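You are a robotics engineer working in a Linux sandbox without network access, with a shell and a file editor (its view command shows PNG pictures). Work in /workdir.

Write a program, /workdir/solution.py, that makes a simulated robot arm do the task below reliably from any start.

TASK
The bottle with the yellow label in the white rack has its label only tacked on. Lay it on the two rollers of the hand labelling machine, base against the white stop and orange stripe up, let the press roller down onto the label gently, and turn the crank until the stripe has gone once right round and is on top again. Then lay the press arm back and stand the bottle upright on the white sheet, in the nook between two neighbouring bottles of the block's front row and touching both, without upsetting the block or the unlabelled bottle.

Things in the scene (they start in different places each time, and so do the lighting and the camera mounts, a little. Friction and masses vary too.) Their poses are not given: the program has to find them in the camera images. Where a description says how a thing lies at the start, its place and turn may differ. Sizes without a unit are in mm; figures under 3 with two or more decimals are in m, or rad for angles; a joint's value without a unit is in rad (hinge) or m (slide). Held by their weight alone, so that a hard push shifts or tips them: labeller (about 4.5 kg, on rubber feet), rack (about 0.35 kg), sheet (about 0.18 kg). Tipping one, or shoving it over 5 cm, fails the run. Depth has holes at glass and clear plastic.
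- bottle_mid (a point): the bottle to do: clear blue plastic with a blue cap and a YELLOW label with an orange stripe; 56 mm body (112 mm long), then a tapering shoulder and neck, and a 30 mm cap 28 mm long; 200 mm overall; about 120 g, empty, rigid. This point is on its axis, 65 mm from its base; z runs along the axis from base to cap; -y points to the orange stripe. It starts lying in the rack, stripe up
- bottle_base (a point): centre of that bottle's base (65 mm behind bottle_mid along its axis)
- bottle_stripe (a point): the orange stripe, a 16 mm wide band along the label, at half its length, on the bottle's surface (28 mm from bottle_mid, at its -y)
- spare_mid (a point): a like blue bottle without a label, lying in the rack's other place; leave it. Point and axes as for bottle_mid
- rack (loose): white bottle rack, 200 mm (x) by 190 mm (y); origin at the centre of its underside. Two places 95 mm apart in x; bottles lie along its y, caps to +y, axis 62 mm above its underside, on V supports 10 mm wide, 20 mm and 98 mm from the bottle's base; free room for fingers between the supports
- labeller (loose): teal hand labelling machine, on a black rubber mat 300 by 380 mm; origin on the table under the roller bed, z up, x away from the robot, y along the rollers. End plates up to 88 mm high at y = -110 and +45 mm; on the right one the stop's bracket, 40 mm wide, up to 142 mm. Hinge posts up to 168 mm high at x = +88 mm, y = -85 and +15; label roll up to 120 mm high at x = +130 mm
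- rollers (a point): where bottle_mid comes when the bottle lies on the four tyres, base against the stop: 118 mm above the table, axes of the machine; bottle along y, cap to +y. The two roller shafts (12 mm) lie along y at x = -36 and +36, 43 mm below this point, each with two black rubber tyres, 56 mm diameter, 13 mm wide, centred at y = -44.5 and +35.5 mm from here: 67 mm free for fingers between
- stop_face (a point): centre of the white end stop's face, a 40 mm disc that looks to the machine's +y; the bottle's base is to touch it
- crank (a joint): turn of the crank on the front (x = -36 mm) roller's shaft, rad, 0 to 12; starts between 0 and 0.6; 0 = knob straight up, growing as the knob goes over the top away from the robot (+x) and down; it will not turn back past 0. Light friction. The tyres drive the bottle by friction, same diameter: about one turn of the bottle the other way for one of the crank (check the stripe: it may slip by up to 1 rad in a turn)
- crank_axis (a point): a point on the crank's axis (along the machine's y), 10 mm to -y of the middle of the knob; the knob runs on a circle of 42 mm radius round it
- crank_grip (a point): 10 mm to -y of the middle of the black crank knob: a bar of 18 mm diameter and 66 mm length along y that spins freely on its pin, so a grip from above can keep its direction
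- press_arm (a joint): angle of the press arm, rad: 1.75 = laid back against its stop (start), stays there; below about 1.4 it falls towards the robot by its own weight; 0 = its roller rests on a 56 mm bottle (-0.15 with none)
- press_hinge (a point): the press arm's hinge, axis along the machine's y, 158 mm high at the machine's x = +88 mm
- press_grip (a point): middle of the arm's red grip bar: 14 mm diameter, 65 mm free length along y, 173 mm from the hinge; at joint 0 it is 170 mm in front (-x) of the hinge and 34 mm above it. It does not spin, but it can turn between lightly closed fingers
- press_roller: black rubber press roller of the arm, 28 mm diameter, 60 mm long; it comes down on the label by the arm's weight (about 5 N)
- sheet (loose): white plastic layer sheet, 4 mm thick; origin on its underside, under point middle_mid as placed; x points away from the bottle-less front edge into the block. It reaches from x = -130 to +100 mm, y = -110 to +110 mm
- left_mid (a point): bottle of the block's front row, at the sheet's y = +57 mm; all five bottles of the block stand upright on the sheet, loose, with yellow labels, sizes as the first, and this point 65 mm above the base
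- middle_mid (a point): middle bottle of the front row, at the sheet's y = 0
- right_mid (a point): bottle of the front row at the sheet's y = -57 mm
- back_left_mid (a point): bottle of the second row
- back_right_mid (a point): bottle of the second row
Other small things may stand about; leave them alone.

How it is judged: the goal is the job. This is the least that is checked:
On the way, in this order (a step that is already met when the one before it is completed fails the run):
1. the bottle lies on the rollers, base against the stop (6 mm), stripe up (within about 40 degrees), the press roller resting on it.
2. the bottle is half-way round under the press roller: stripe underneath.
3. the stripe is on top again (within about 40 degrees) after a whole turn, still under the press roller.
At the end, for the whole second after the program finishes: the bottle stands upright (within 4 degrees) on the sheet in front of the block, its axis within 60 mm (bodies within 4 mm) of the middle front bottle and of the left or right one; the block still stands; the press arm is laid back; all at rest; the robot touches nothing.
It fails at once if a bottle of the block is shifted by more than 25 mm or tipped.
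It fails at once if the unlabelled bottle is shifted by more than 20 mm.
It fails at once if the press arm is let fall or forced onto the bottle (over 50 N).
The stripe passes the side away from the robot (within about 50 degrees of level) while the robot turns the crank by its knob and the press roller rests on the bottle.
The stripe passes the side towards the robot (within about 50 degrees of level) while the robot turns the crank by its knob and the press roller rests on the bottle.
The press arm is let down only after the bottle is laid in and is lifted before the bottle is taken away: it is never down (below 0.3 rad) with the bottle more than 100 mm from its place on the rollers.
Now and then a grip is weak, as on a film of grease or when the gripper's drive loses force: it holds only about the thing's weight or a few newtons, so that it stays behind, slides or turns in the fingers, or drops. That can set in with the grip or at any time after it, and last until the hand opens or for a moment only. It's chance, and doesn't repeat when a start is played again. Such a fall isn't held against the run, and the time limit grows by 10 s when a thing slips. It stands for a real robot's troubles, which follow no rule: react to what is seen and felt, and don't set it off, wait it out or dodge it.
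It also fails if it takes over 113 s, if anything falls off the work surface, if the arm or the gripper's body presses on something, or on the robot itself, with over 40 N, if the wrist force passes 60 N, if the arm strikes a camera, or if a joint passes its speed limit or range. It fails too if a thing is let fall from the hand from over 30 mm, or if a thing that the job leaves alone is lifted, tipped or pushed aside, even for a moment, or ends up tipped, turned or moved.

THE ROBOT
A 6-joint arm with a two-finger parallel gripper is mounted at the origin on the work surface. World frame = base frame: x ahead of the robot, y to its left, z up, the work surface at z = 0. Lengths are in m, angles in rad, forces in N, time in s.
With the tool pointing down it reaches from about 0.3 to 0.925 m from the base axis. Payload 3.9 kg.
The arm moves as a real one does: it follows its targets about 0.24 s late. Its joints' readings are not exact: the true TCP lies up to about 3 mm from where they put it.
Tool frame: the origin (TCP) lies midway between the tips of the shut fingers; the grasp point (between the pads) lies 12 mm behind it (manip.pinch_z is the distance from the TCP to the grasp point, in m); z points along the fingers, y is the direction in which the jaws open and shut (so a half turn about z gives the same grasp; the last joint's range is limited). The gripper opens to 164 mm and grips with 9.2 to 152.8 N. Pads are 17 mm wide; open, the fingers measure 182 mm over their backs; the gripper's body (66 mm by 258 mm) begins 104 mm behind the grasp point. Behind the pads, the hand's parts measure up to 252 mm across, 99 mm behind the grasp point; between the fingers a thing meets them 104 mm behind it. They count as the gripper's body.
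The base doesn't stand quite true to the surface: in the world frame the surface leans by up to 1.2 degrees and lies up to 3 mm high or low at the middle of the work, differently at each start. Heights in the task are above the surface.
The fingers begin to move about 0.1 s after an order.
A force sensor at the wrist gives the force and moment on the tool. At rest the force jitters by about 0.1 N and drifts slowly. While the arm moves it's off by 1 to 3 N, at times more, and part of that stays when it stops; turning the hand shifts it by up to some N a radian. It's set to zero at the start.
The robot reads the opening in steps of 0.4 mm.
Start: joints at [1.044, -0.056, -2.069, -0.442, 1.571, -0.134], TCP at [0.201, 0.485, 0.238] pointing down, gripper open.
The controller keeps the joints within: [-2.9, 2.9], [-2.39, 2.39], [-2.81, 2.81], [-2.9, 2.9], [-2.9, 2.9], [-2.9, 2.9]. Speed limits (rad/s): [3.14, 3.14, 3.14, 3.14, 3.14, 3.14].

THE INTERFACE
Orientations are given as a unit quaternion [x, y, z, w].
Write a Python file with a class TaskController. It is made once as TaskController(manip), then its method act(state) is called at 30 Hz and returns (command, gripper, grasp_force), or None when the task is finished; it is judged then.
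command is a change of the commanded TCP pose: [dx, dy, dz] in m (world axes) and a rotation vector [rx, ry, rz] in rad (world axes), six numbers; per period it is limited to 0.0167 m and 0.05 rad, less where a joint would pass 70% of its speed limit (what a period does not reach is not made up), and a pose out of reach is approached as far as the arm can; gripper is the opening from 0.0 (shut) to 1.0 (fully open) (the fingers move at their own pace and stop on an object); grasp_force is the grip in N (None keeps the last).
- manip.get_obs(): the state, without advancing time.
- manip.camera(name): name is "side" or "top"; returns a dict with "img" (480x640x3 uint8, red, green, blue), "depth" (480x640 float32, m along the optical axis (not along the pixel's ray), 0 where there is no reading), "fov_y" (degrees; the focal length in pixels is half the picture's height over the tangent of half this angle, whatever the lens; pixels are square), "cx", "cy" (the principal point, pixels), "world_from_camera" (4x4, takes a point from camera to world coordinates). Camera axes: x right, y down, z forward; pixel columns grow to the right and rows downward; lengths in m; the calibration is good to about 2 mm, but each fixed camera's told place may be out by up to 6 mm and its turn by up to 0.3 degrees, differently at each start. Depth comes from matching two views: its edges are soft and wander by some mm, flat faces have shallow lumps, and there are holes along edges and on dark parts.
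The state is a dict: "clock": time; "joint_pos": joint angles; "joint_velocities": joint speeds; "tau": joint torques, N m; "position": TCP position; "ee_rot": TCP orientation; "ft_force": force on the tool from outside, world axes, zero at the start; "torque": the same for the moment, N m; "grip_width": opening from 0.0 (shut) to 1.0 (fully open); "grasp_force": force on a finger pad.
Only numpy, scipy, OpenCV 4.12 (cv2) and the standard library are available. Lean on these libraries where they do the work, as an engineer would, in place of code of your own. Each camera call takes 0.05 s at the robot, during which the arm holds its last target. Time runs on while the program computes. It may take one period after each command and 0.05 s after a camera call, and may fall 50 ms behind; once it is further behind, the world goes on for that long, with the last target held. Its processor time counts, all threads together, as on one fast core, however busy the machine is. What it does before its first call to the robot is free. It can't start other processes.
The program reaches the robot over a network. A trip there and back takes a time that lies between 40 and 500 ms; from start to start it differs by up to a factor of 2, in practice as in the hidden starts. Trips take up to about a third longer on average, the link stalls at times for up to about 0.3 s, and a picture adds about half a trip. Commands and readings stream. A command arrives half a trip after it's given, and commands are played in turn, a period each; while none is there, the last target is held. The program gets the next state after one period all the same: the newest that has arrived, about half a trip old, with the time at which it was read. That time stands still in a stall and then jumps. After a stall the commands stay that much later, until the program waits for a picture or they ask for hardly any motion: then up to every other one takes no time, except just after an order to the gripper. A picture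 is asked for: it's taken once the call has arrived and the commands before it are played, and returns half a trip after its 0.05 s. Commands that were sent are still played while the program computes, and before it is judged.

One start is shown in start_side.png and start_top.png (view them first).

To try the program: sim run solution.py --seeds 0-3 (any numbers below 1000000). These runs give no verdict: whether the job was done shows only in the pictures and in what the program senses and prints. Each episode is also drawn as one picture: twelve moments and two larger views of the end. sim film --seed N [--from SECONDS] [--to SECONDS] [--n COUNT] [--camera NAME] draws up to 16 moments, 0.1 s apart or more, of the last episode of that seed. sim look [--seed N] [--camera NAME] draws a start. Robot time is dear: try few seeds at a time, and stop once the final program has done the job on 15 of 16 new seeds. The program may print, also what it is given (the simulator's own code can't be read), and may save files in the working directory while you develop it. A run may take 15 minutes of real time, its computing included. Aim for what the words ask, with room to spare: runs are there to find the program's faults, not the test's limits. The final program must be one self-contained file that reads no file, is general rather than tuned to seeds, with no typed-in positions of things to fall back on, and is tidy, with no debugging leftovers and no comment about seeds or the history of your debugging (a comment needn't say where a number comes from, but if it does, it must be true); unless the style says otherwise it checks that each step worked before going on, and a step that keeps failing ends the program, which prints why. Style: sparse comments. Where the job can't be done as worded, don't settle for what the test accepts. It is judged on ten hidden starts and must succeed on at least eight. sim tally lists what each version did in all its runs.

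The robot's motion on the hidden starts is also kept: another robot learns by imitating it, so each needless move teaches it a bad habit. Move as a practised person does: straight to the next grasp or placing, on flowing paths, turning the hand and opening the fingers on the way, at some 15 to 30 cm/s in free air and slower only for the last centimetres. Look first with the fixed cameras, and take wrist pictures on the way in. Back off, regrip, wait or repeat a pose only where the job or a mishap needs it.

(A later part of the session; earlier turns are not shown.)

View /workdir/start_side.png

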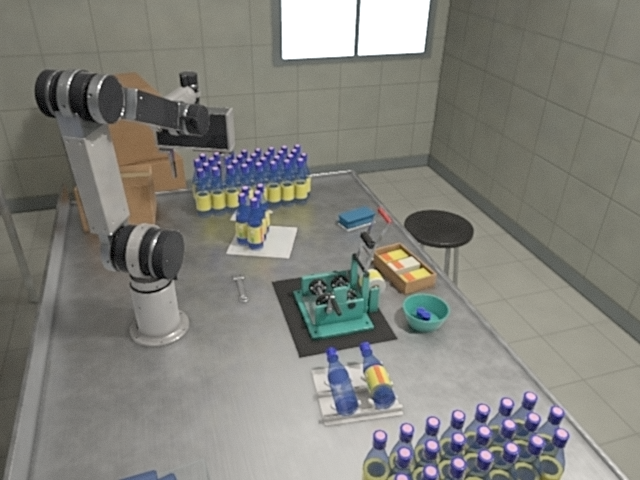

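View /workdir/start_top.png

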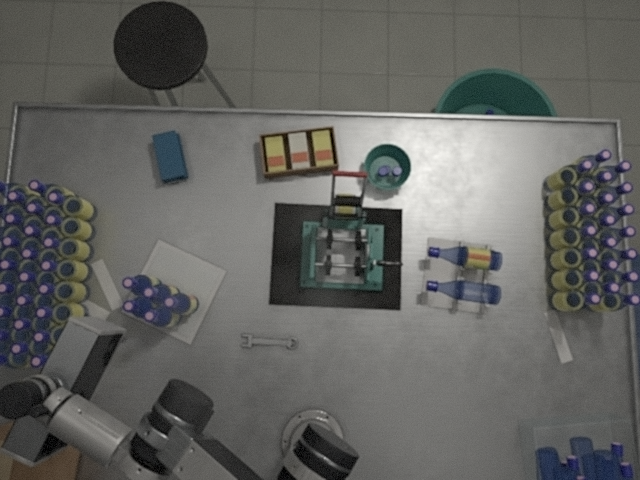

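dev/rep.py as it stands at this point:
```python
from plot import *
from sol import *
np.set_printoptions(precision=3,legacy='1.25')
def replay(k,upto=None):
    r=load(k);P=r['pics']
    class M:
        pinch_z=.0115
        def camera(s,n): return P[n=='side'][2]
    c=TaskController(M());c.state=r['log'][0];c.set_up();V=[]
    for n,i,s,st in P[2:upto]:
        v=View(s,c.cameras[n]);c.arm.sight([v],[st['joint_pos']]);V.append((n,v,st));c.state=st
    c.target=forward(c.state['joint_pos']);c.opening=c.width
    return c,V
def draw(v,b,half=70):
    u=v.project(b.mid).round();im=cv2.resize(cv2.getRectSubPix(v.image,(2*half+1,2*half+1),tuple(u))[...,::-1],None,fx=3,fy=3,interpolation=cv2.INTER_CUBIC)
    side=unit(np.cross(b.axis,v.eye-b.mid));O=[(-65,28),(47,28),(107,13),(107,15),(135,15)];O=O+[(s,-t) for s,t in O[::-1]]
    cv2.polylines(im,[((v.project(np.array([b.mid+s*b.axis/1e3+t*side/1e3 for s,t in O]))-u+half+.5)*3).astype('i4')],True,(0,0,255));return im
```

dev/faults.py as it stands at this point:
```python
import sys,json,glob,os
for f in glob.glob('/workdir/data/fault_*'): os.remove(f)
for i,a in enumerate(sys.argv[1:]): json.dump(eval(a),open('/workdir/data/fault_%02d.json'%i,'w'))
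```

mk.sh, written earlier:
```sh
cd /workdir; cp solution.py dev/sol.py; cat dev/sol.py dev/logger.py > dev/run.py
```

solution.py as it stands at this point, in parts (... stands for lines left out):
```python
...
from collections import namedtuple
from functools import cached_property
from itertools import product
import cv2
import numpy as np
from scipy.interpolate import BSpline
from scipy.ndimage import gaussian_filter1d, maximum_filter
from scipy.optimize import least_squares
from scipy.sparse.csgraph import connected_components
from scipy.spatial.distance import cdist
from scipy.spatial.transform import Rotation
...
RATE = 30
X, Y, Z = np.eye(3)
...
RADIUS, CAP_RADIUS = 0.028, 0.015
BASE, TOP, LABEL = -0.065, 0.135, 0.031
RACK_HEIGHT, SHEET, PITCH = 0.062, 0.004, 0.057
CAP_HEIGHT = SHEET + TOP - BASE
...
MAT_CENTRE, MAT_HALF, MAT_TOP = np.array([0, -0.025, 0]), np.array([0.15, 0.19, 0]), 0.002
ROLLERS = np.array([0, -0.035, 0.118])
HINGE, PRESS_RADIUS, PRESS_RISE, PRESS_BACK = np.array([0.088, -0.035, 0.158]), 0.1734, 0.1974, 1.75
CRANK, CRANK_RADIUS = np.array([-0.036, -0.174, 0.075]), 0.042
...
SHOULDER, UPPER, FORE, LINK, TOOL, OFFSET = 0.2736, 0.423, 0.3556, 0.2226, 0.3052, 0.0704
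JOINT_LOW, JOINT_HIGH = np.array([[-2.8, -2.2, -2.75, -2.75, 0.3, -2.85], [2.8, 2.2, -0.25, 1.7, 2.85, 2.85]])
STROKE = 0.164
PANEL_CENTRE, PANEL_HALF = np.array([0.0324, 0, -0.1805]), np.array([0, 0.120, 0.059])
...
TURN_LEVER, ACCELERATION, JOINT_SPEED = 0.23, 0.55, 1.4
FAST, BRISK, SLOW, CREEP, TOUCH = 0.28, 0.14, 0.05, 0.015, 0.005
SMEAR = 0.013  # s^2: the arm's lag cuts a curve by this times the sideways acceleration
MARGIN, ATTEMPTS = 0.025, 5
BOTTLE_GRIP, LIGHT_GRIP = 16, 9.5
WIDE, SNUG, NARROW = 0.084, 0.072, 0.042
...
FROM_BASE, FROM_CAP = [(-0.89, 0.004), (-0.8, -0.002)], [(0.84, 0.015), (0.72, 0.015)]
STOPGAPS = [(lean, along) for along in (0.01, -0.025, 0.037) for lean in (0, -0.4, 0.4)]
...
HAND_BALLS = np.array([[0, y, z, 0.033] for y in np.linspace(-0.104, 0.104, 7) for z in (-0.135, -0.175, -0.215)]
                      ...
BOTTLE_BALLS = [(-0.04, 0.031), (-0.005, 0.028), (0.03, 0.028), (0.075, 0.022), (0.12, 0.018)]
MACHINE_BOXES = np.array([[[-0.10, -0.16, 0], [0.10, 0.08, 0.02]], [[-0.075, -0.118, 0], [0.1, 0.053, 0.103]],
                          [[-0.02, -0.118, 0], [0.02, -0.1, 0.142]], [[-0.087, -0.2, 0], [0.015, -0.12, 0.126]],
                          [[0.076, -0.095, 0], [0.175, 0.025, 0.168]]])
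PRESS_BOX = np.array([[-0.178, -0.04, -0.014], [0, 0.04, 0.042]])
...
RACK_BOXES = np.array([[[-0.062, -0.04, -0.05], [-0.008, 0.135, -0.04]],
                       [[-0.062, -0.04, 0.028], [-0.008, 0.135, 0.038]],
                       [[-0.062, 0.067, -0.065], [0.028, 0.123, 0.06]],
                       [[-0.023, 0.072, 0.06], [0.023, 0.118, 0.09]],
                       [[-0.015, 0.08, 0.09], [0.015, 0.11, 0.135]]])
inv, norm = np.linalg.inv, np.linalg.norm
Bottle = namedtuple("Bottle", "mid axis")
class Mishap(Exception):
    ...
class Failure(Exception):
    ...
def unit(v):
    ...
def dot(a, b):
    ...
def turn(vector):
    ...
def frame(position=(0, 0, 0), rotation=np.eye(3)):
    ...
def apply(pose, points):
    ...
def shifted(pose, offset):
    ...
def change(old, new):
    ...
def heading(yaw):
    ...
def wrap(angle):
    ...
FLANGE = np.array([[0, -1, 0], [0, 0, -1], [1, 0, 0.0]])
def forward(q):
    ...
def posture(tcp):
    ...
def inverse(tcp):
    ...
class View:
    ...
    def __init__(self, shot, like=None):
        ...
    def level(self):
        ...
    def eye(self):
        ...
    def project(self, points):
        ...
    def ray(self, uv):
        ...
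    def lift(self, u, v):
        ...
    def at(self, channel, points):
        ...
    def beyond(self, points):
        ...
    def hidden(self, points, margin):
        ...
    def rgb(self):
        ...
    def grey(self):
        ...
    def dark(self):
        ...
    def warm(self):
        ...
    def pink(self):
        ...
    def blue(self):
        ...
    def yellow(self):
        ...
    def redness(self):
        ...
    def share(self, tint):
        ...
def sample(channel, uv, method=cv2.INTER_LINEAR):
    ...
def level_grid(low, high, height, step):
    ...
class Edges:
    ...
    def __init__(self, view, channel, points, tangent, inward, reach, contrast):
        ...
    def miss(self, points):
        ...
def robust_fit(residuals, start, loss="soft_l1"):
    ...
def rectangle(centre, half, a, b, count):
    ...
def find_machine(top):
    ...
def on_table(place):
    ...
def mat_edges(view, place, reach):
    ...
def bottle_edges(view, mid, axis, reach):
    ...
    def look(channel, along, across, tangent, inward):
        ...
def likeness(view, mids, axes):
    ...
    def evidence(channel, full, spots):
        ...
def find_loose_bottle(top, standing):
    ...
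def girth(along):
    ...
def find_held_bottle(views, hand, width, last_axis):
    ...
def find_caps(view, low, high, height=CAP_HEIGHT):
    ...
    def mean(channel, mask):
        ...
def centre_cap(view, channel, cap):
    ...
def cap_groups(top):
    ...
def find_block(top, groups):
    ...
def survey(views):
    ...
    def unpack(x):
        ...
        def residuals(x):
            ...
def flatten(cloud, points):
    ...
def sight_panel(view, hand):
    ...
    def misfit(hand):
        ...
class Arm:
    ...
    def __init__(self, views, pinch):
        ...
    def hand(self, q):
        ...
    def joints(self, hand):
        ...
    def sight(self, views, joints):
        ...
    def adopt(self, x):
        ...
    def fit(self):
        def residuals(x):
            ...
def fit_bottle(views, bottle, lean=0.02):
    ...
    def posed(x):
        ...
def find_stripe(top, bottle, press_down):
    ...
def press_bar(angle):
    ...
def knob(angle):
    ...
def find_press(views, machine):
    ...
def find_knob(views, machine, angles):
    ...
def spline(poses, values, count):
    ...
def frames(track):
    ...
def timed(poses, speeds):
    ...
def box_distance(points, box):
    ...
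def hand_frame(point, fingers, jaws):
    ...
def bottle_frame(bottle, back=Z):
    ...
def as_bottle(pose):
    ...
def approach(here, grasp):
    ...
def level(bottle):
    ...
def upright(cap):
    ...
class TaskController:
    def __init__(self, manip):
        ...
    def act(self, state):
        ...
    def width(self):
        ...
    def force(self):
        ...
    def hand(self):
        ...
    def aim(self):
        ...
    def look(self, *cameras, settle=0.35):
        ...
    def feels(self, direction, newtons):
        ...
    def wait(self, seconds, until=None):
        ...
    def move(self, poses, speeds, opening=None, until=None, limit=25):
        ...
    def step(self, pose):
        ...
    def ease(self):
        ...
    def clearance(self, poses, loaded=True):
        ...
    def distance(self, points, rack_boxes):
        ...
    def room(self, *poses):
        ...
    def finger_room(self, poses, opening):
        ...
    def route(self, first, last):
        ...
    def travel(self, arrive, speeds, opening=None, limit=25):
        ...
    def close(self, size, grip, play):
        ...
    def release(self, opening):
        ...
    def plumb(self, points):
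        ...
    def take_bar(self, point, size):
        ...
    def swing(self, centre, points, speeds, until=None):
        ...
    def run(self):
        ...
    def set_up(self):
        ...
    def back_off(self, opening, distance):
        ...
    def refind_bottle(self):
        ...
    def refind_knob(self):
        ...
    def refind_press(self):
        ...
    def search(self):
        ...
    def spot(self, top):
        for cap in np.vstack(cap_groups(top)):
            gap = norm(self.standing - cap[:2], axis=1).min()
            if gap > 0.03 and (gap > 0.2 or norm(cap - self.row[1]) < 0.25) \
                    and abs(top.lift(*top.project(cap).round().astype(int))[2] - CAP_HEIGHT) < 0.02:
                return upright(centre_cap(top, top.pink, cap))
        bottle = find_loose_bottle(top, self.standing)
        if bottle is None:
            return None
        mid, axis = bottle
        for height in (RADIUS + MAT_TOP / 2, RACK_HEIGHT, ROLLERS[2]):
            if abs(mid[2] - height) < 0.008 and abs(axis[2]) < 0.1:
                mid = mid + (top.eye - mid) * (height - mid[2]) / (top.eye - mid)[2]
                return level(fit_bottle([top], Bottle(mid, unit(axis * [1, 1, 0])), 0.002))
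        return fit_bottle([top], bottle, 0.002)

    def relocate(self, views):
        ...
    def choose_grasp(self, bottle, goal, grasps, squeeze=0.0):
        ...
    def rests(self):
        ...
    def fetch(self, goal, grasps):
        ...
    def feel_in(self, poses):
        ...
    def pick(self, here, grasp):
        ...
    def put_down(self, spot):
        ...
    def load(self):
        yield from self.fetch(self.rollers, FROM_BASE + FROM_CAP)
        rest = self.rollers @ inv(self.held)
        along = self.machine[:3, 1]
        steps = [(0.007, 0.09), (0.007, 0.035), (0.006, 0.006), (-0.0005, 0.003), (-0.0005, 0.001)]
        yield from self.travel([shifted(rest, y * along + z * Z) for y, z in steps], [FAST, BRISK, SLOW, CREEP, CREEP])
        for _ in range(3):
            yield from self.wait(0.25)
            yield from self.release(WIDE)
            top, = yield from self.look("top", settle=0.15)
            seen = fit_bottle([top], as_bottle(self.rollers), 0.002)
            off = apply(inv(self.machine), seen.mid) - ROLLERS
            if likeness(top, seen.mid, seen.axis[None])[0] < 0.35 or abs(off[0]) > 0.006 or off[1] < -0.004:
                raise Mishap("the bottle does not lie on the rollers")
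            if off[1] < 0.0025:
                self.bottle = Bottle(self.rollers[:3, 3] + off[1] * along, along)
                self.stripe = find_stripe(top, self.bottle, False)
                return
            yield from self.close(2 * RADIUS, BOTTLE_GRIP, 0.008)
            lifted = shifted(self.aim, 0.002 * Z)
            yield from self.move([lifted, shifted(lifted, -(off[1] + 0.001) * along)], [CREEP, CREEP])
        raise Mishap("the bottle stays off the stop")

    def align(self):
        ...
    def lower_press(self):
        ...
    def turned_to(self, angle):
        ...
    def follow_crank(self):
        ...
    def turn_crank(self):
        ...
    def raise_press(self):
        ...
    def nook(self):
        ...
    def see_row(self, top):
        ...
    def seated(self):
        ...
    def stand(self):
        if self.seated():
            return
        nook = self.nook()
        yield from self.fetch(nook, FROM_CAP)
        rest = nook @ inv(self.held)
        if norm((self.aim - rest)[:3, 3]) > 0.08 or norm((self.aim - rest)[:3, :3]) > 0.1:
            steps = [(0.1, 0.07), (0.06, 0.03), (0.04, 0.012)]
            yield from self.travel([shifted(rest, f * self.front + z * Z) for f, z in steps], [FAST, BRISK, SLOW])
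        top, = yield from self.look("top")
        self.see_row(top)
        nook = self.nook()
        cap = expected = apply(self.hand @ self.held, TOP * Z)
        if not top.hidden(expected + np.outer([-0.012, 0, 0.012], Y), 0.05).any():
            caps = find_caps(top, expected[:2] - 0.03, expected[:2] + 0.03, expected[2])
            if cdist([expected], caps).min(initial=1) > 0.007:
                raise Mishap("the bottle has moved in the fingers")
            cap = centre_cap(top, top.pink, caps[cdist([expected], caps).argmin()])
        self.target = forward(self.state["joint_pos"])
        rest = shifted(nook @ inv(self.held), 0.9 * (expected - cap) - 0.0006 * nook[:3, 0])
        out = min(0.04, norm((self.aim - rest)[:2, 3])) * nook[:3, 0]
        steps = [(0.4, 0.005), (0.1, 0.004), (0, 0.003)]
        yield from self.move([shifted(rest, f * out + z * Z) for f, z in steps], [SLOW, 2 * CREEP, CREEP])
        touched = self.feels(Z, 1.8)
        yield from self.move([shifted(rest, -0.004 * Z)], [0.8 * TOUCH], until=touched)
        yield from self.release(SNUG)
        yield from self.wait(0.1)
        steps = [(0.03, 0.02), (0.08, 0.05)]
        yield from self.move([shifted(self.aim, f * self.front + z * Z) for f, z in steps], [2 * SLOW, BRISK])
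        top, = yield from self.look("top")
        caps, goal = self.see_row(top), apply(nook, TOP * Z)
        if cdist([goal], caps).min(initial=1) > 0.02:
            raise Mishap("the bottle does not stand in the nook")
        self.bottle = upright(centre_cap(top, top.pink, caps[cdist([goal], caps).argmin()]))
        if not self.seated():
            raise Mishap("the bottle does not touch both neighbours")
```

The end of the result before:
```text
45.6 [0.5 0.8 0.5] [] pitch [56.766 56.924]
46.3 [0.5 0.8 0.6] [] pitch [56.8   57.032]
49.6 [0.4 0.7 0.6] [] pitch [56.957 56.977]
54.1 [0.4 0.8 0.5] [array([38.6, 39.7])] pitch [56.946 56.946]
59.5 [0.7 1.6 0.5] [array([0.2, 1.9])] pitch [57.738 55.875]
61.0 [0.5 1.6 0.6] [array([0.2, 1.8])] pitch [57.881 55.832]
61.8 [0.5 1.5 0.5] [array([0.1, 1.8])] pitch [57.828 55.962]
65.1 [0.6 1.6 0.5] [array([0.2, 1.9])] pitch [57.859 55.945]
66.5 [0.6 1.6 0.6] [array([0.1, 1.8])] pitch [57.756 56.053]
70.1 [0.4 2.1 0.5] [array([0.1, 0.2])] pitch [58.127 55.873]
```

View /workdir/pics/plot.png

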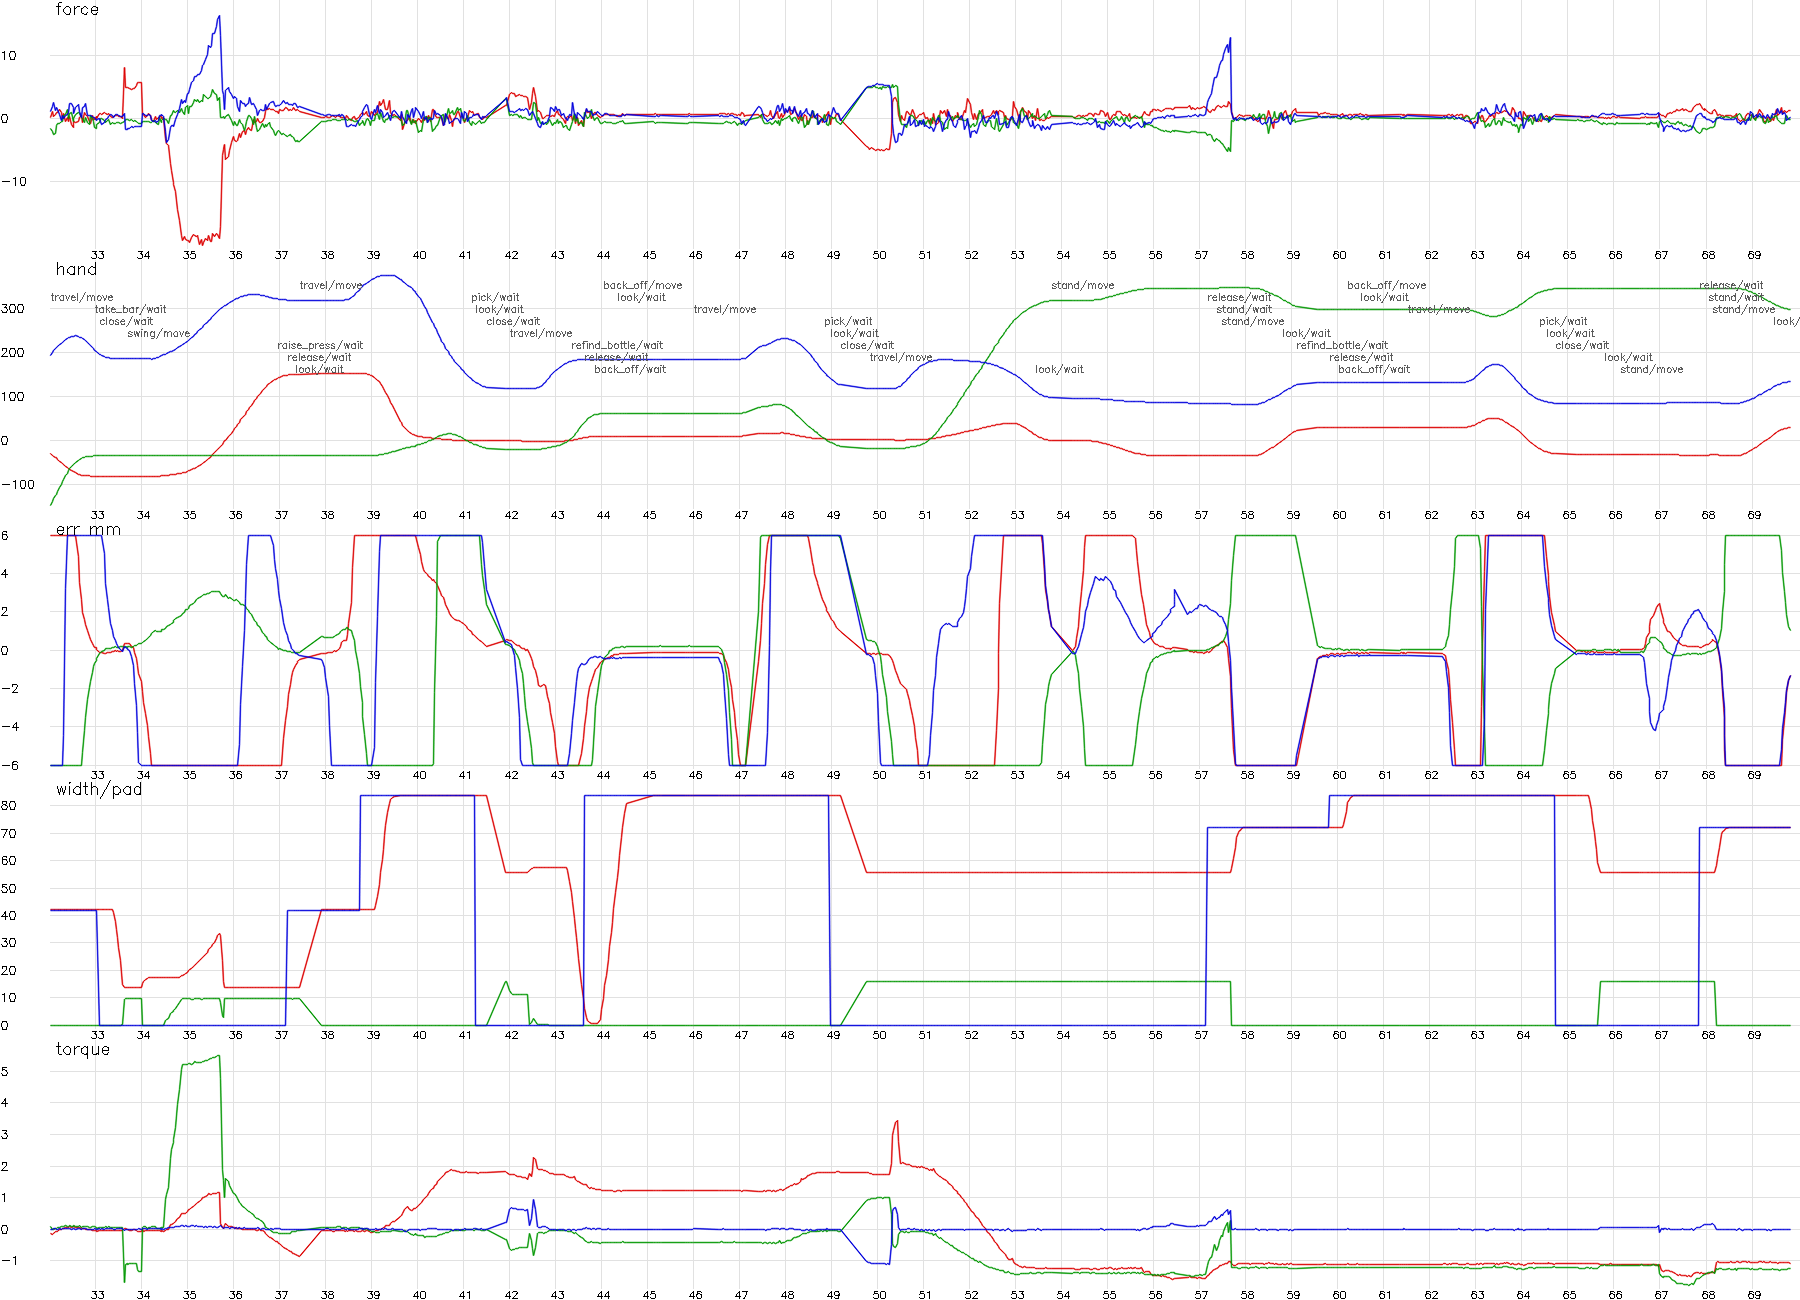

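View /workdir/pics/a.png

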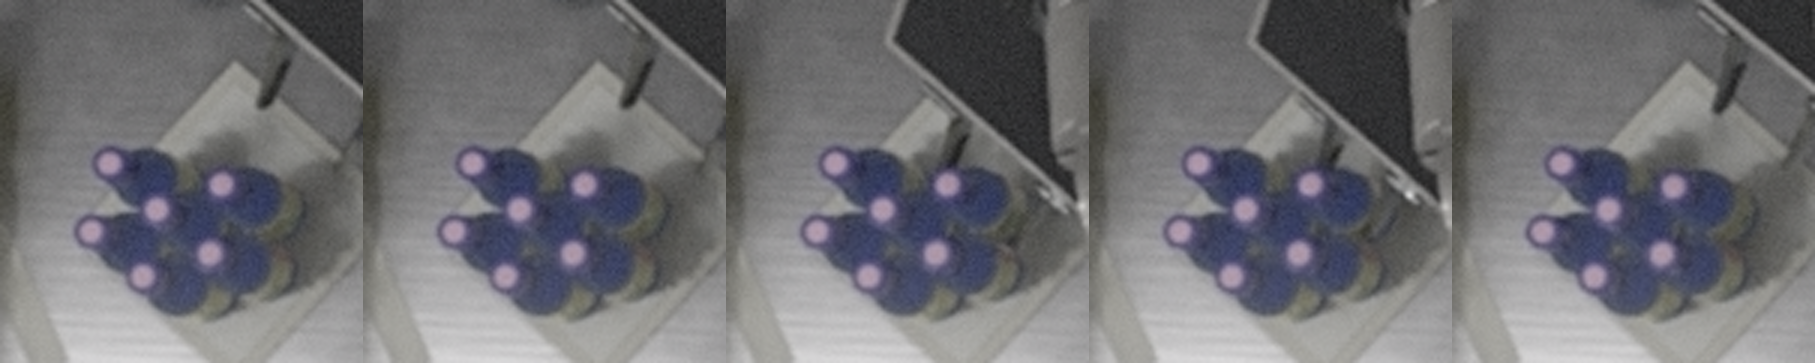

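```bash
cd /workdir; cat > dev/t29.py <<'E'
from rep import *
np.set_printoptions(precision=1,suppress=True)
for k in sys.argv[1:]:
    r=load(k);L=r['log'];P=r['pics']
    i=next((i for i,l in enumerate(L) if l['step']=='stand/move'),None)
    if i is None: continue
    j=max(j for j,p in enumerate(P) if p[1]<=i);c,V=replay(k,j+1);n,v,st=V[-1];c.see_row(v);N=c.nook();Ni=inv(N)
    h=c.hand;exp=h[:3,3]+.12*Z;caps=find_caps(v,exp[:2]-.02,exp[:2]+.02,exp[2])
    cap=centre_cap(v,v.pink,caps[0]) if len(caps) else exp*np.nan
    e=next(m for m in range(i,len(L)) if 'release' in L[m]['step'])
    row0=c.row.copy();v2=View(P[j+1][2],c.cameras['top']);caps=c.see_row(v2);g=apply(N,TOP*Z);fin=centre_cap(v2,v2.pink,caps[cdist([g],caps).argmin()])
    R=N[:3,:3]
    print(k,'hid',v.hidden(exp+np.outer([-.012,0,.012],Y),.05).any(),'cap-hand',(cap-exp)@R*1e3,'hand end',apply(Ni,L[e+6]['hand'][:3,3])*1e3,'final',(fin-g)@R*1e3,'gaps',np.sort(norm(c.row-fin,axis=1))[:2]*1e3-56,'moved',norm(c.row-row0,axis=1)*1e3,'F',np.array(L[e+8]['ft_force'])@R,'view',v.ray(v.project(exp))@R*10)
E
OPENBLAS_NUM_THREADS=1 python3 dev/t29.py $(ls -t data/run_* | sed 's/.*run_//;s/.pkl//') 2>&1 | cut -c1-260
```

```text
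1422711 hid False cap-hand [ 3.  -2.7  0. ] hand end [-3.3  2.8 14.7] final [-0.2  4.1  0. ] gaps [0.2 1.9] moved [0.3 2.4 0.1] F [ 3.7 -1.6  8.4] view [-0.5  3.  -9.9]
1394997 hid False cap-hand [ 0.6 -0.2  0. ] hand end [-1.1 -0.1 15.9] final [0.4 0.9 0. ] gaps [0.4 0.9] moved [0.1 0.5 0.1] F [ 2.3 -4.8 10.9] view [ 0.2  3.6 -9.8]
1401997 hid False cap-hand [-2.1 -2.9  0. ] hand end [ 2.7  2.7 18.8] final [35.7 -0.8  0. ] gaps [32.5 33.9] moved [0.8 1.2 2. ] F [ 1.2 -5.4 23.5] view [ 0.8  2.2 -9.9]
1421193 hid True cap-hand [nan nan nan] hand end [-2.1  0.5 13.3] final [-0.2 -0.4  0. ] gaps [0.2 0.3] moved [0.6 0.1 0.1] F [ 0.6 -7.  15.7] view [ 0.2  3.5 -9.8]
1423259 hid False cap-hand [-0.2 -1.3  0. ] hand end [-0.3  1.  14.8] final [0.2 0.2 0. ] gaps [0.1 0.2] moved [0.2 0.1 0.1] F [ 2.1 -5.6 14. ] view [ 0.9  3.1 -9.8]
1420301 hid False cap-hand [-0.7 -0.2  0. ] hand end [ 0.2  0.8 12.2] final [0.8 1.3 0. ] gaps [0.  1.3] moved [0.  0.1 0.2] F [ 2.  -3.3 10.1] view [-0.2  3.1 -9.8]
1416331 hid False cap-hand [-1.1 -0.2  0. ] hand end [ 0.3  0.5 13.3] final [0.3 1.  0. ] gaps [-0.   0.7] moved [0.1 0.2 0.1] F [ 3.4 -4.2  9.6] view [-0.3  3.4 -9.9]
1411773 hid False cap-hand [-1.7 -0.5  0. ] hand end [ 0.8  0.4 13.2] final [-0.6  0.3  0. ] gaps [-0.4  0. ] moved [0.4 0.3 0.1] F [ 1.7 -4.5 12. ] view [-0.   3.4 -9.8]
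1428718 hid False cap-hand [-0.4 -0.4  0. ] hand end [-0.2  0.6 13.5] final [-0.4  0.6  0. ] gaps [-0.1  0.3] moved [0.3 0.6 0.1] F [ 1.1 -4.3 14.5] view [-0.4  3.4 -9.9]
1404124 hid False cap-hand [ 3.3 -1.2  0. ] hand end [-4.   1.2 12.5] final [6.3 3.4 0. ] gaps [4.  7.1] moved [0.  0.1 0.1] F [ 1.5 -1.5  2.1] view [-0.1  3.7 -9.9]
1422967 hid False cap-hand [ 2.9 -0.9  0. ] hand end [-3.4  0.2 16. ] final [-2.   0.9  0. ] gaps [0.1 0.1] moved [1.4 2.3 0.2] F [2.6 0.4 0.4] view [ -1.4   3.1 -10. ]
1397034 hid False cap-hand [ 0.6 -0.4  0. ] hand end [-1.2  0.3 13.1] final [-1.1 -1.   0. ] gaps [-0.4 -0.1] moved [1.4 0.1 0.1] F [ 1.5 -0.4 -0.5] view [ 0.3  3.5 -9.9]
1424571 hid False cap-hand [ 4.  -0.2  0. ] hand end [-2.9  6.3 17.2] final [1.3 0.3 0. ] gaps [0.9 1.2] moved [0.1 0.1 0.1] F [ 5.2 -8.3 21.1] view [ 0.7  3.3 -9.8]
1396532 hid False cap-hand [ 1.4 -0.1  0. ] hand end [-2.4  1.4 15.6] final [0.2 0.4 0. ] gaps [-0.1  0.3] moved [0.1 0.1 0. ] F [0.3 0.1 0.5] view [  0.7   3.7 -10. ]
1396493 hid False cap-hand [0.5 0.1 0. ] hand end [-1.5  3.3 15.3] final [-0.5  0.1  0. ] gaps [-0.1 -0. ] moved [0.4 0.4 0.2] F [ 1.6 -0.2 -0.4] view [-0.1  3.5 -9.8]
```

```bash
cd /workdir; python3 - <<'E'
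s=open('solution.py').read()
def rep(a,b,n=1):
    global s
    assert s.count(a)==n,(a,s.count(a)); s=s.replace(a,b)
rep("""                return level(fit_bottle([top], Bottle(mid, unit(axis * [1, 1, 0])), 0.002))
        return fit_bottle([top], bottle, 0.002)
""","""                return self.on_rollers(level(fit_bottle([top], level(Bottle(mid, axis)), 0.002)))
        return fit_bottle([top], bottle, 0.002)

    def on_rollers(self, bottle):
        \"\"\"A bottle that lies on the tyres shares their direction; any other is returned as it is.\"\"\"
        mid, axis = as_bottle(self.rollers)
        mid = mid + axis * (axis @ (bottle.mid - mid))
        return Bottle(mid, axis) if norm(bottle.mid - mid) < 0.005 and bottle.axis @ axis > 0.99 else bottle
""")
rep("""                self.bottle = Bottle(self.rollers[:3, 3] + off[1] * along, along)
""","""                self.bottle = Bottle(self.rollers[:3, 3] + off[1] * along, along)
""")
rep("- 0.0006 * nook[:3, 0])","- 0.0012 * nook[:3, 0])")
open('solution.py','w').write(s)
E
python3 -m pyflakes solution.py; python3 dev/faults.py; sh dev/mk.sh; sim run solution.py --seeds 100-103 2>&1 | tail -50
```

```text
seed 100: ran (52.76 s, 1.21 s of it while the program computed)
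  peaks (forces smoothed over 0.04 s; joint_speed as a share of its limit): {'wrist_N': 23.93, 'joint_speed': 0.3}
  printed:
    done
seed 101: ran (53.2 s, 1.12 s of it while the program computed)
  peaks (forces smoothed over 0.04 s; joint_speed as a share of its limit): {'wrist_N': 15.87, 'joint_speed': 0.26}
  printed:
    done
seed 102: ran (52.63 s, 1.17 s of it while the program computed)
  peaks (forces smoothed over 0.04 s; joint_speed as a share of its limit): {'wrist_N': 18.2, 'joint_speed': 0.28}
  printed:
    done
seed 103: ran (54.69 s, 1.03 s of it while the program computed)
  peaks (forces smoothed over 0.04 s; joint_speed as a share of its limit): {'wrist_N': 24.19, 'joint_speed': 0.28}
  printed:
    done
seed 100 drawn, picture: /workdir/pics/film_42_100.png
seed 101 drawn, picture: /workdir/pics/film_42_101.png
seed 102 drawn, picture: /workdir/pics/film_42_102.png
seed 103 drawn, picture: /workdir/pics/film_42_103.png
4 run
```

View /workdir/pics/film_42_100.png

```bash
cd /workdir; sim film --seed 103 --from 21 --to 34 --n 16 --camera top | tail -1; sim tally | tail -2
```

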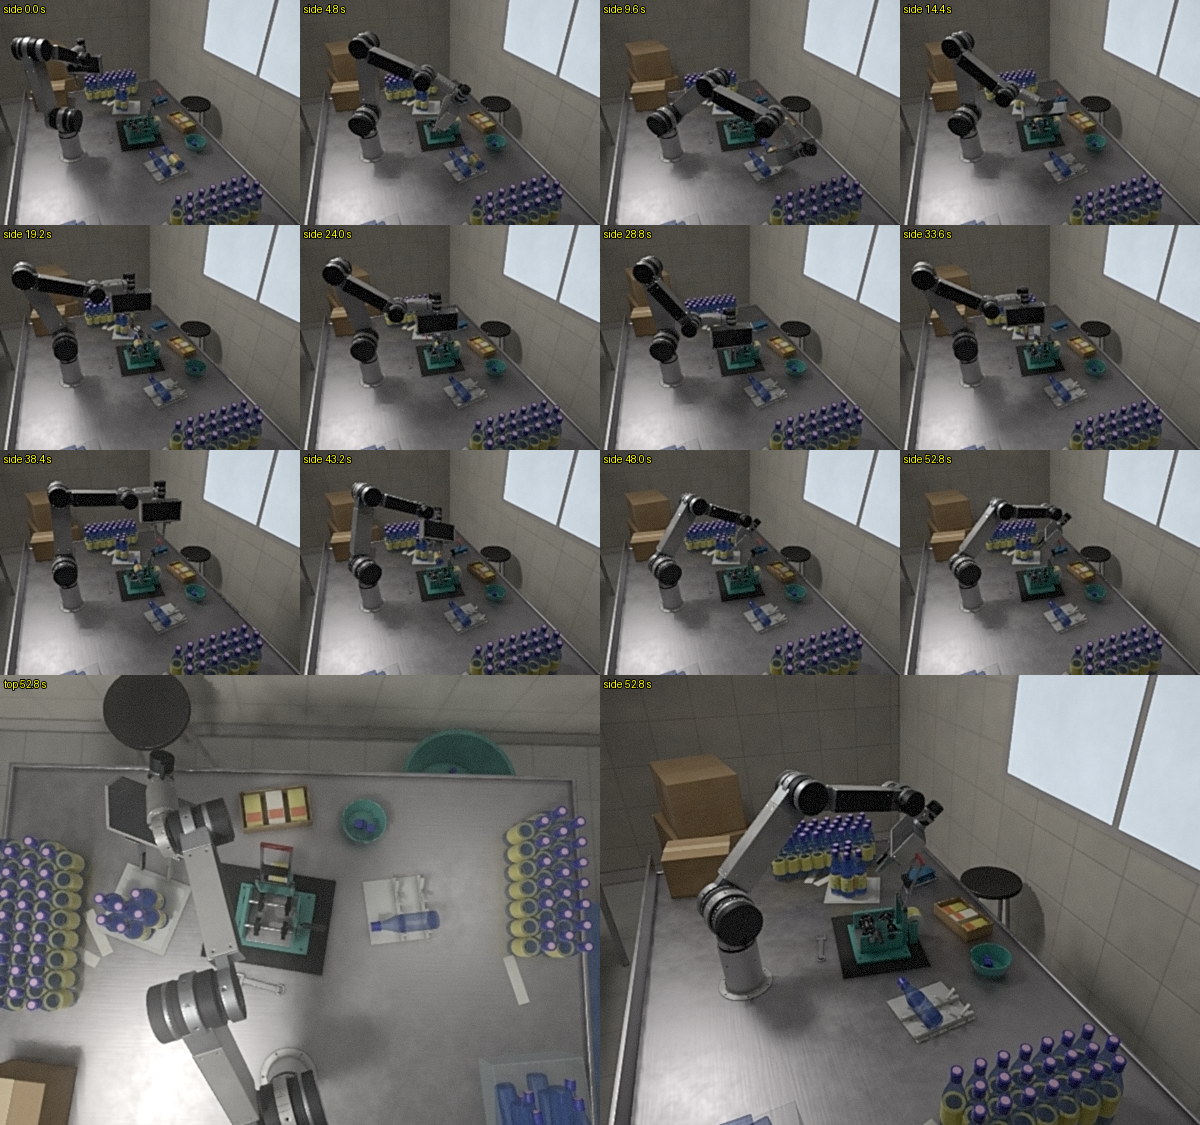

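```text
picture: /workdir/pics/part_8_103.png
version 10, dev/run.py: 2 runs, on seeds 16-17; peak wrist force 25 N, highest fall 116 mm, largest shift of a thing to be left alone 3 mm
version 11, solution.py as it stands: 4 runs, on seeds 100-103; peak wrist force 24 N, highest fall 2 mm, largest shift of a thing to be left alone 2 mm
```

```bash
cd /workdir; python3 - <<'E'
import cv2,numpy as np
im=cv2.imread('pics/part_8_103.png');h,w=im.shape[0]//4,im.shape[1]//4
t=[cv2.resize(im[r*h:(r+1)*h,c*w:(c+1)*w][80:150,105:185],None,fx=5,fy=5,interpolation=cv2.INTER_CUBIC) for r in range(4) for c in range(4)]
cv2.imwrite('pics/a.png',np.vstack([np.hstack(t[i*4:i*4+4]) for i in range(4)]))
E
sim run solution.py --seeds 104-107 2>&1 | tail -40
```

View /workdir/pics/a.png

```text
seed 104: ran (52.25 s, 1.12 s of it while the program computed)
  peaks (forces smoothed over 0.04 s; joint_speed as a share of its limit): {'wrist_N': 23.26, 'joint_speed': 0.28}
  printed:
    done
seed 105: ran (53.69 s, 1.02 s of it while the program computed)
  peaks (forces smoothed over 0.04 s; joint_speed as a share of its limit): {'wrist_N': 24.46, 'joint_speed': 0.28}
  printed:
    done
seed 106: ran (52.7 s, 1.18 s of it while the program computed)
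  peaks (forces smoothed over 0.04 s; joint_speed as a share of its limit): {'wrist_N': 24.32, 'joint_speed': 0.26}
  printed:
    done
seed 107: ran (53.2 s, 1.29 s of it while the program computed)
  peaks (forces smoothed over 0.04 s; joint_speed as a share of its limit): {'wrist_N': 16.19, 'joint_speed': 0.24}
  printed:
    done
seed 104 drawn, picture: /workdir/pics/film_46_104.png
seed 105 drawn, picture: /workdir/pics/film_46_105.png
seed 106 drawn, picture: /workdir/pics/film_46_106.png
seed 107 drawn, picture: /workdir/pics/film_46_107.png
4 run
```

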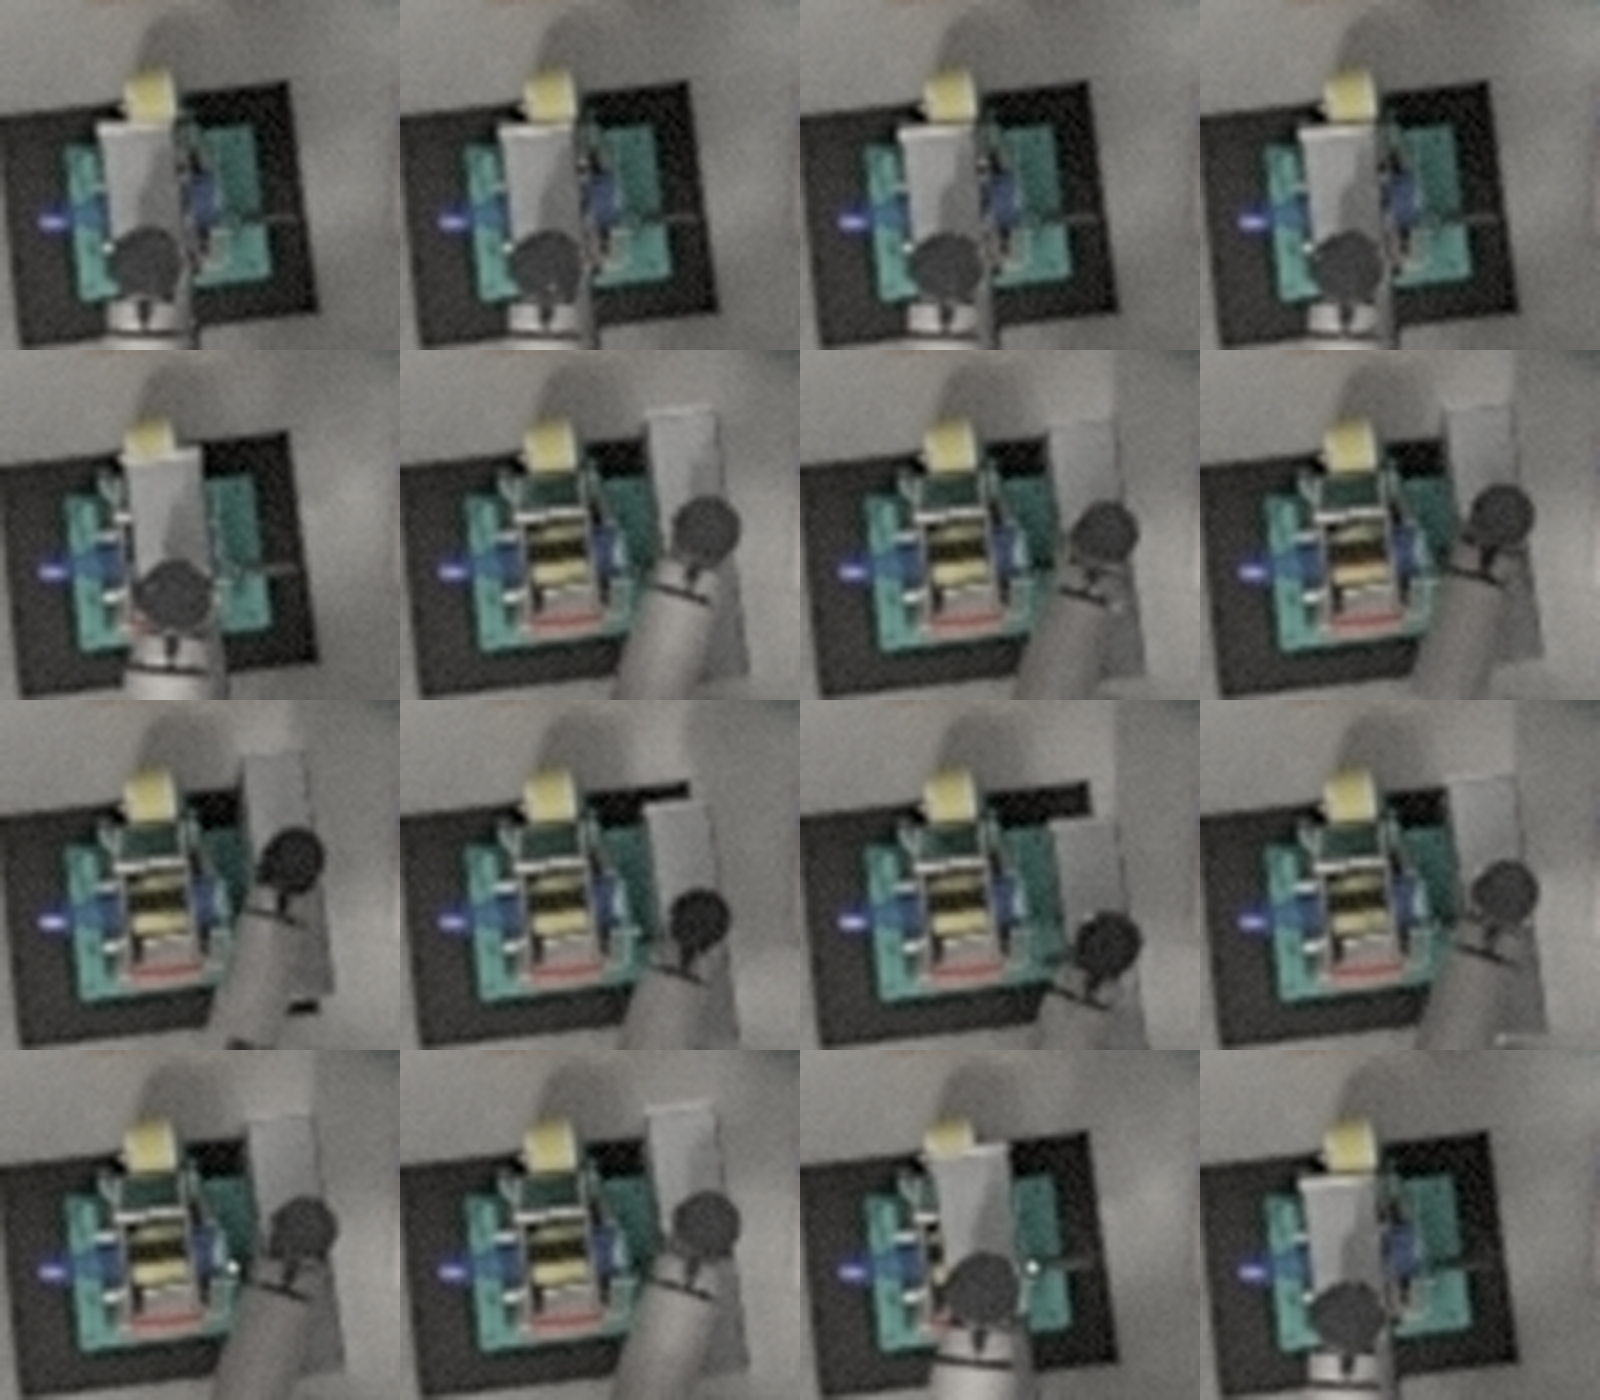

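```bash
cd /workdir; cat > dev/t30.py <<'E'
from rep import *
for k in sys.argv[1:]:
    r=load(k);L=r['log'];P=r['pics'];c,V=replay(k,2)
    for n,i,s,st in P:
        if n=='top' and 0<i<len(L) and L[i-1]['step'].startswith('stand/fetch'):
            print(k,np.degrees(find_stripe(View(s,c.cameras['top']),as_bottle(c.rollers),False) or 0).round(),end='; ');break
E
OPENBLAS_NUM_THREADS=1 python3 dev/t30.py $(ls -t data/run_* | sed 's/.*run_//;s/.pkl//'); echo; sim run solution.py --seeds 108-111 2>&1 | tail -40
```

```text
1422711 0.0; 1394997 0.0; 1399059 0.0; 1401997 0.0; 1421193 3.0; 1423259 0.0; 1420301 6.0; 1416331 0.0; 1411773 -6.0; 1428718 -6.0; 1404124 0.0; 1422967 0.0; 1397034 6.0; 1424571 6.0; 1396532 0.0; 1396493 0.0; 
seed 108: ran (52.3 s, 1.56 s of it while the program computed)
  peaks (forces smoothed over 0.04 s; joint_speed as a share of its limit): {'wrist_N': 17.43, 'joint_speed': 0.25}
  printed:
    done
seed 109: ran (55.53 s, 1.18 s of it while the program computed)
  peaks (forces smoothed over 0.04 s; joint_speed as a share of its limit): {'wrist_N': 18.23, 'joint_speed': 0.41}
  printed:
    done
seed 110: ran (52.92 s, 1.25 s of it while the program computed)
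  peaks (forces smoothed over 0.04 s; joint_speed as a share of its limit): {'wrist_N': 24.56, 'joint_speed': 0.29}
  printed:
    done
seed 111: ran (55.35 s, 1.55 s of it while the program computed)
  peaks (forces smoothed over 0.04 s; joint_speed as a share of its limit): {'wrist_N': 19.99, 'joint_speed': 0.29}
  printed:
    done
seed 108 drawn, picture: /workdir/pics/film_50_108.png
seed 109 drawn, picture: /workdir/pics/film_50_109.png
seed 110 drawn, picture: /workdir/pics/film_50_110.png
seed 111 drawn, picture: /workdir/pics/film_50_111.png
4 run
```

```bash
cd /workdir; sim run solution.py --seeds 112-115 2>&1 | tail -40; sim tally; python3 - <<'E'
import cv2,glob,numpy as np
t=[]
for s in range(100,116):
    im=cv2.imread(sorted(glob.glob('pics/film_*_%d.png'%s))[-1])[675:,:600][120:330,50:490]
    cv2.putText(im,str(s),(3,14),0,.5,(0,255,255));t.append(im)
cv2.imwrite('pics/a.png',np.vstack([np.hstack(t[i*4:i*4+4]) for i in range(4)]))
E
```

View /workdir/pics/a.png

```text
seed 112: ran (52.06 s, 1.29 s of it while the program computed)
  peaks (forces smoothed over 0.04 s; joint_speed as a share of its limit): {'wrist_N': 23.34, 'joint_speed': 0.27}
  printed:
    done
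seed 113: ran (53.91 s, 1.52 s of it while the program computed)
  peaks (forces smoothed over 0.04 s; joint_speed as a share of its limit): {'wrist_N': 24.42, 'joint_speed': 0.25}
  printed:
    done
seed 114: ran (51.07 s, 1.18 s of it while the program computed)
  peaks (forces smoothed over 0.04 s; joint_speed as a share of its limit): {'wrist_N': 24.24, 'joint_speed': 0.28}
  printed:
    done
seed 115: ran (53.77 s, 1.13 s of it while the program computed)
  peaks (forces smoothed over 0.04 s; joint_speed as a share of its limit): {'wrist_N': 24.76, 'joint_speed': 0.26}
  printed:
    done
seed 112 drawn, picture: /workdir/pics/film_54_112.png
seed 113 drawn, picture: /workdir/pics/film_54_113.png
seed 114 drawn, picture: /workdir/pics/film_54_114.png
seed 115 drawn, picture: /workdir/pics/film_54_115.png
4 run
version 1, dev/cap.py: 14 runs, on seeds 0-13; peak wrist force 0 N, highest fall 0 mm, largest shift of a thing to be left alone 0 mm
version 2, dev/explore.py: 1 runs, on seeds 0; peak wrist force 2 N, highest fall 0 mm, largest shift of a thing to be left alone 0 mm
version 3, dev/run.py: 1 runs, on seeds 0; peak wrist force 24 N, highest fall 0 mm, largest shift of a thing to be left alone 0 mm
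version 4, dev/run.py: 4 runs, on seeds 0-3; peak wrist force 26 N, highest fall 0 mm, largest shift of a thing to be left alone 3 mm
version 5, dev/run.py: 4 runs, on seeds 4-7; peak wrist force 25 N, highest fall 84 mm, largest shift of a thing to be left alone 10 mm
version 6, dev/run.py: 4 runs, on seeds 8-11; peak wrist force 60 N, highest fall 92 mm, largest shift of a thing to be left alone 47 mm
version 7, dev/run.py: 2 runs, on seeds 0,10; peak wrist force 26 N, highest fall 2 mm, largest shift of a thing to be left alone 1 mm
version 8, dev/run.py: 2 runs, on seeds 10-11; peak wrist force 21 N, highest fall 98 mm, largest shift of a thing to be left alone 15 mm
version 9, dev/run.py: 4 runs, on seeds 12-15; peak wrist force 61 N, highest fall 68 mm, largest shift of a thing to be left alone 24 mm
version 10, dev/run.py: 2 runs, on seeds 16-17; peak wrist force 25 N, highest fall 116 mm, largest shift of a thing to be left alone 3 mm
version 11, solution.py as it stands: 16 runs, on seeds 100-115; peak wrist force 25 N, highest fall 2 mm, largest shift of a thing to be left alone 4 mm
```

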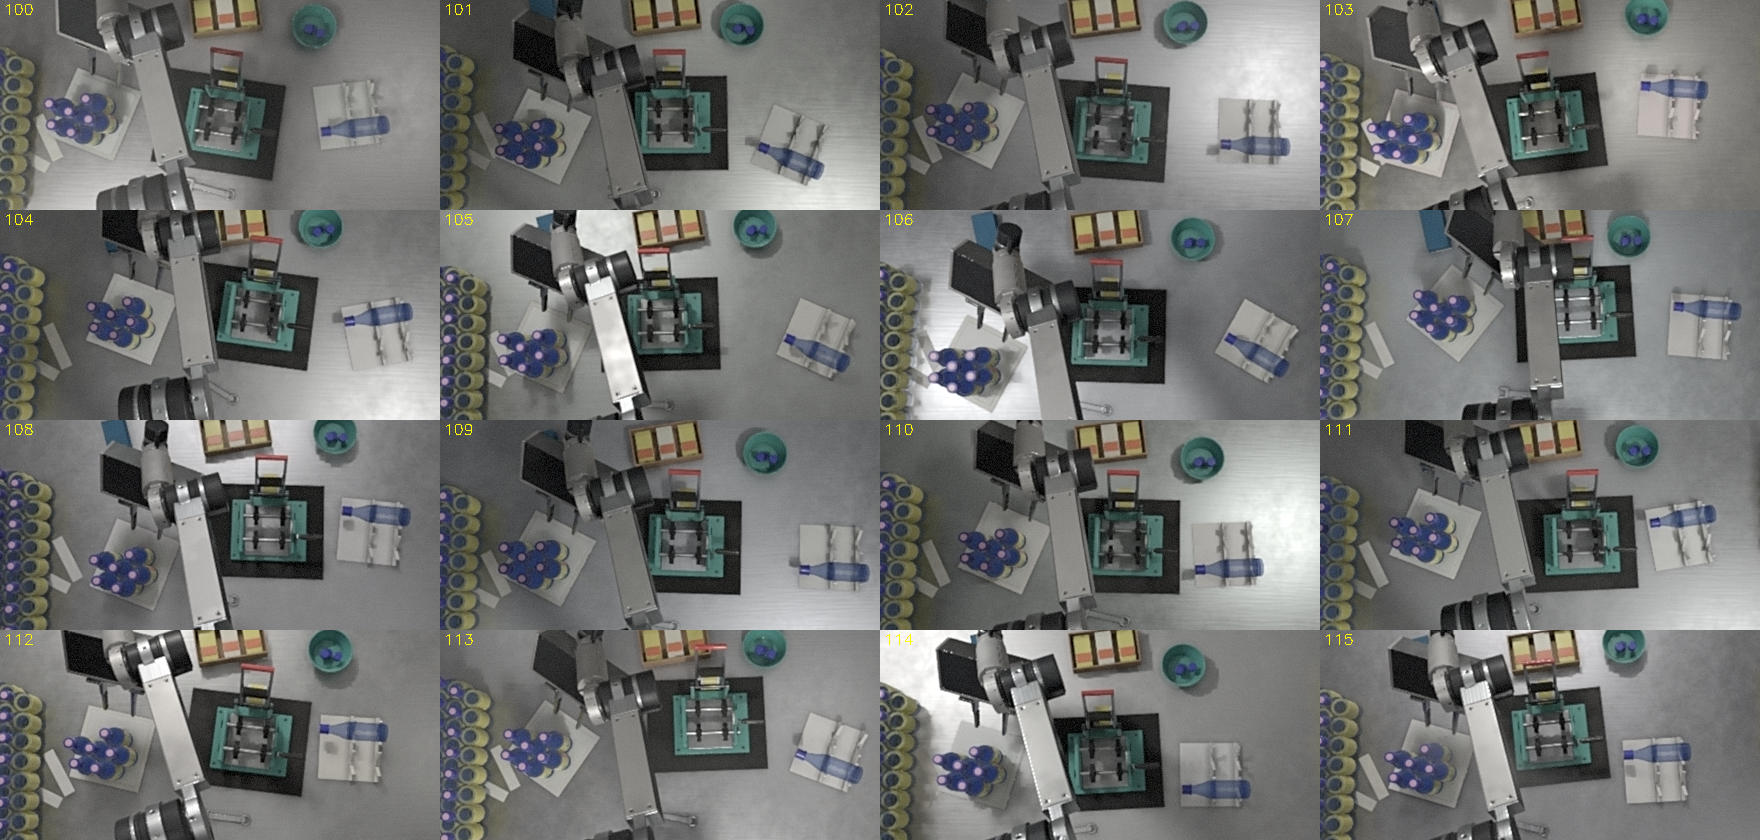

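```bash
cd /workdir; grep -n -i -E "seed|debug|open\(|pickle|todo" solution.py; grep -n "print(" solution.py; python3 -m pyflakes solution.py; wc -l solution.py; sim tally | tail -1
```

```text
736:            print("done")
738:            print("stopped:", why)
946:                    print(f"{step.__name__}: {why}")
1296 solution.py
version 11, solution.py as it stands: 16 runs, on seeds 100-115; peak wrist force 25 N, highest fall 2 mm, largest shift of a thing to be left alone 4 mm
```

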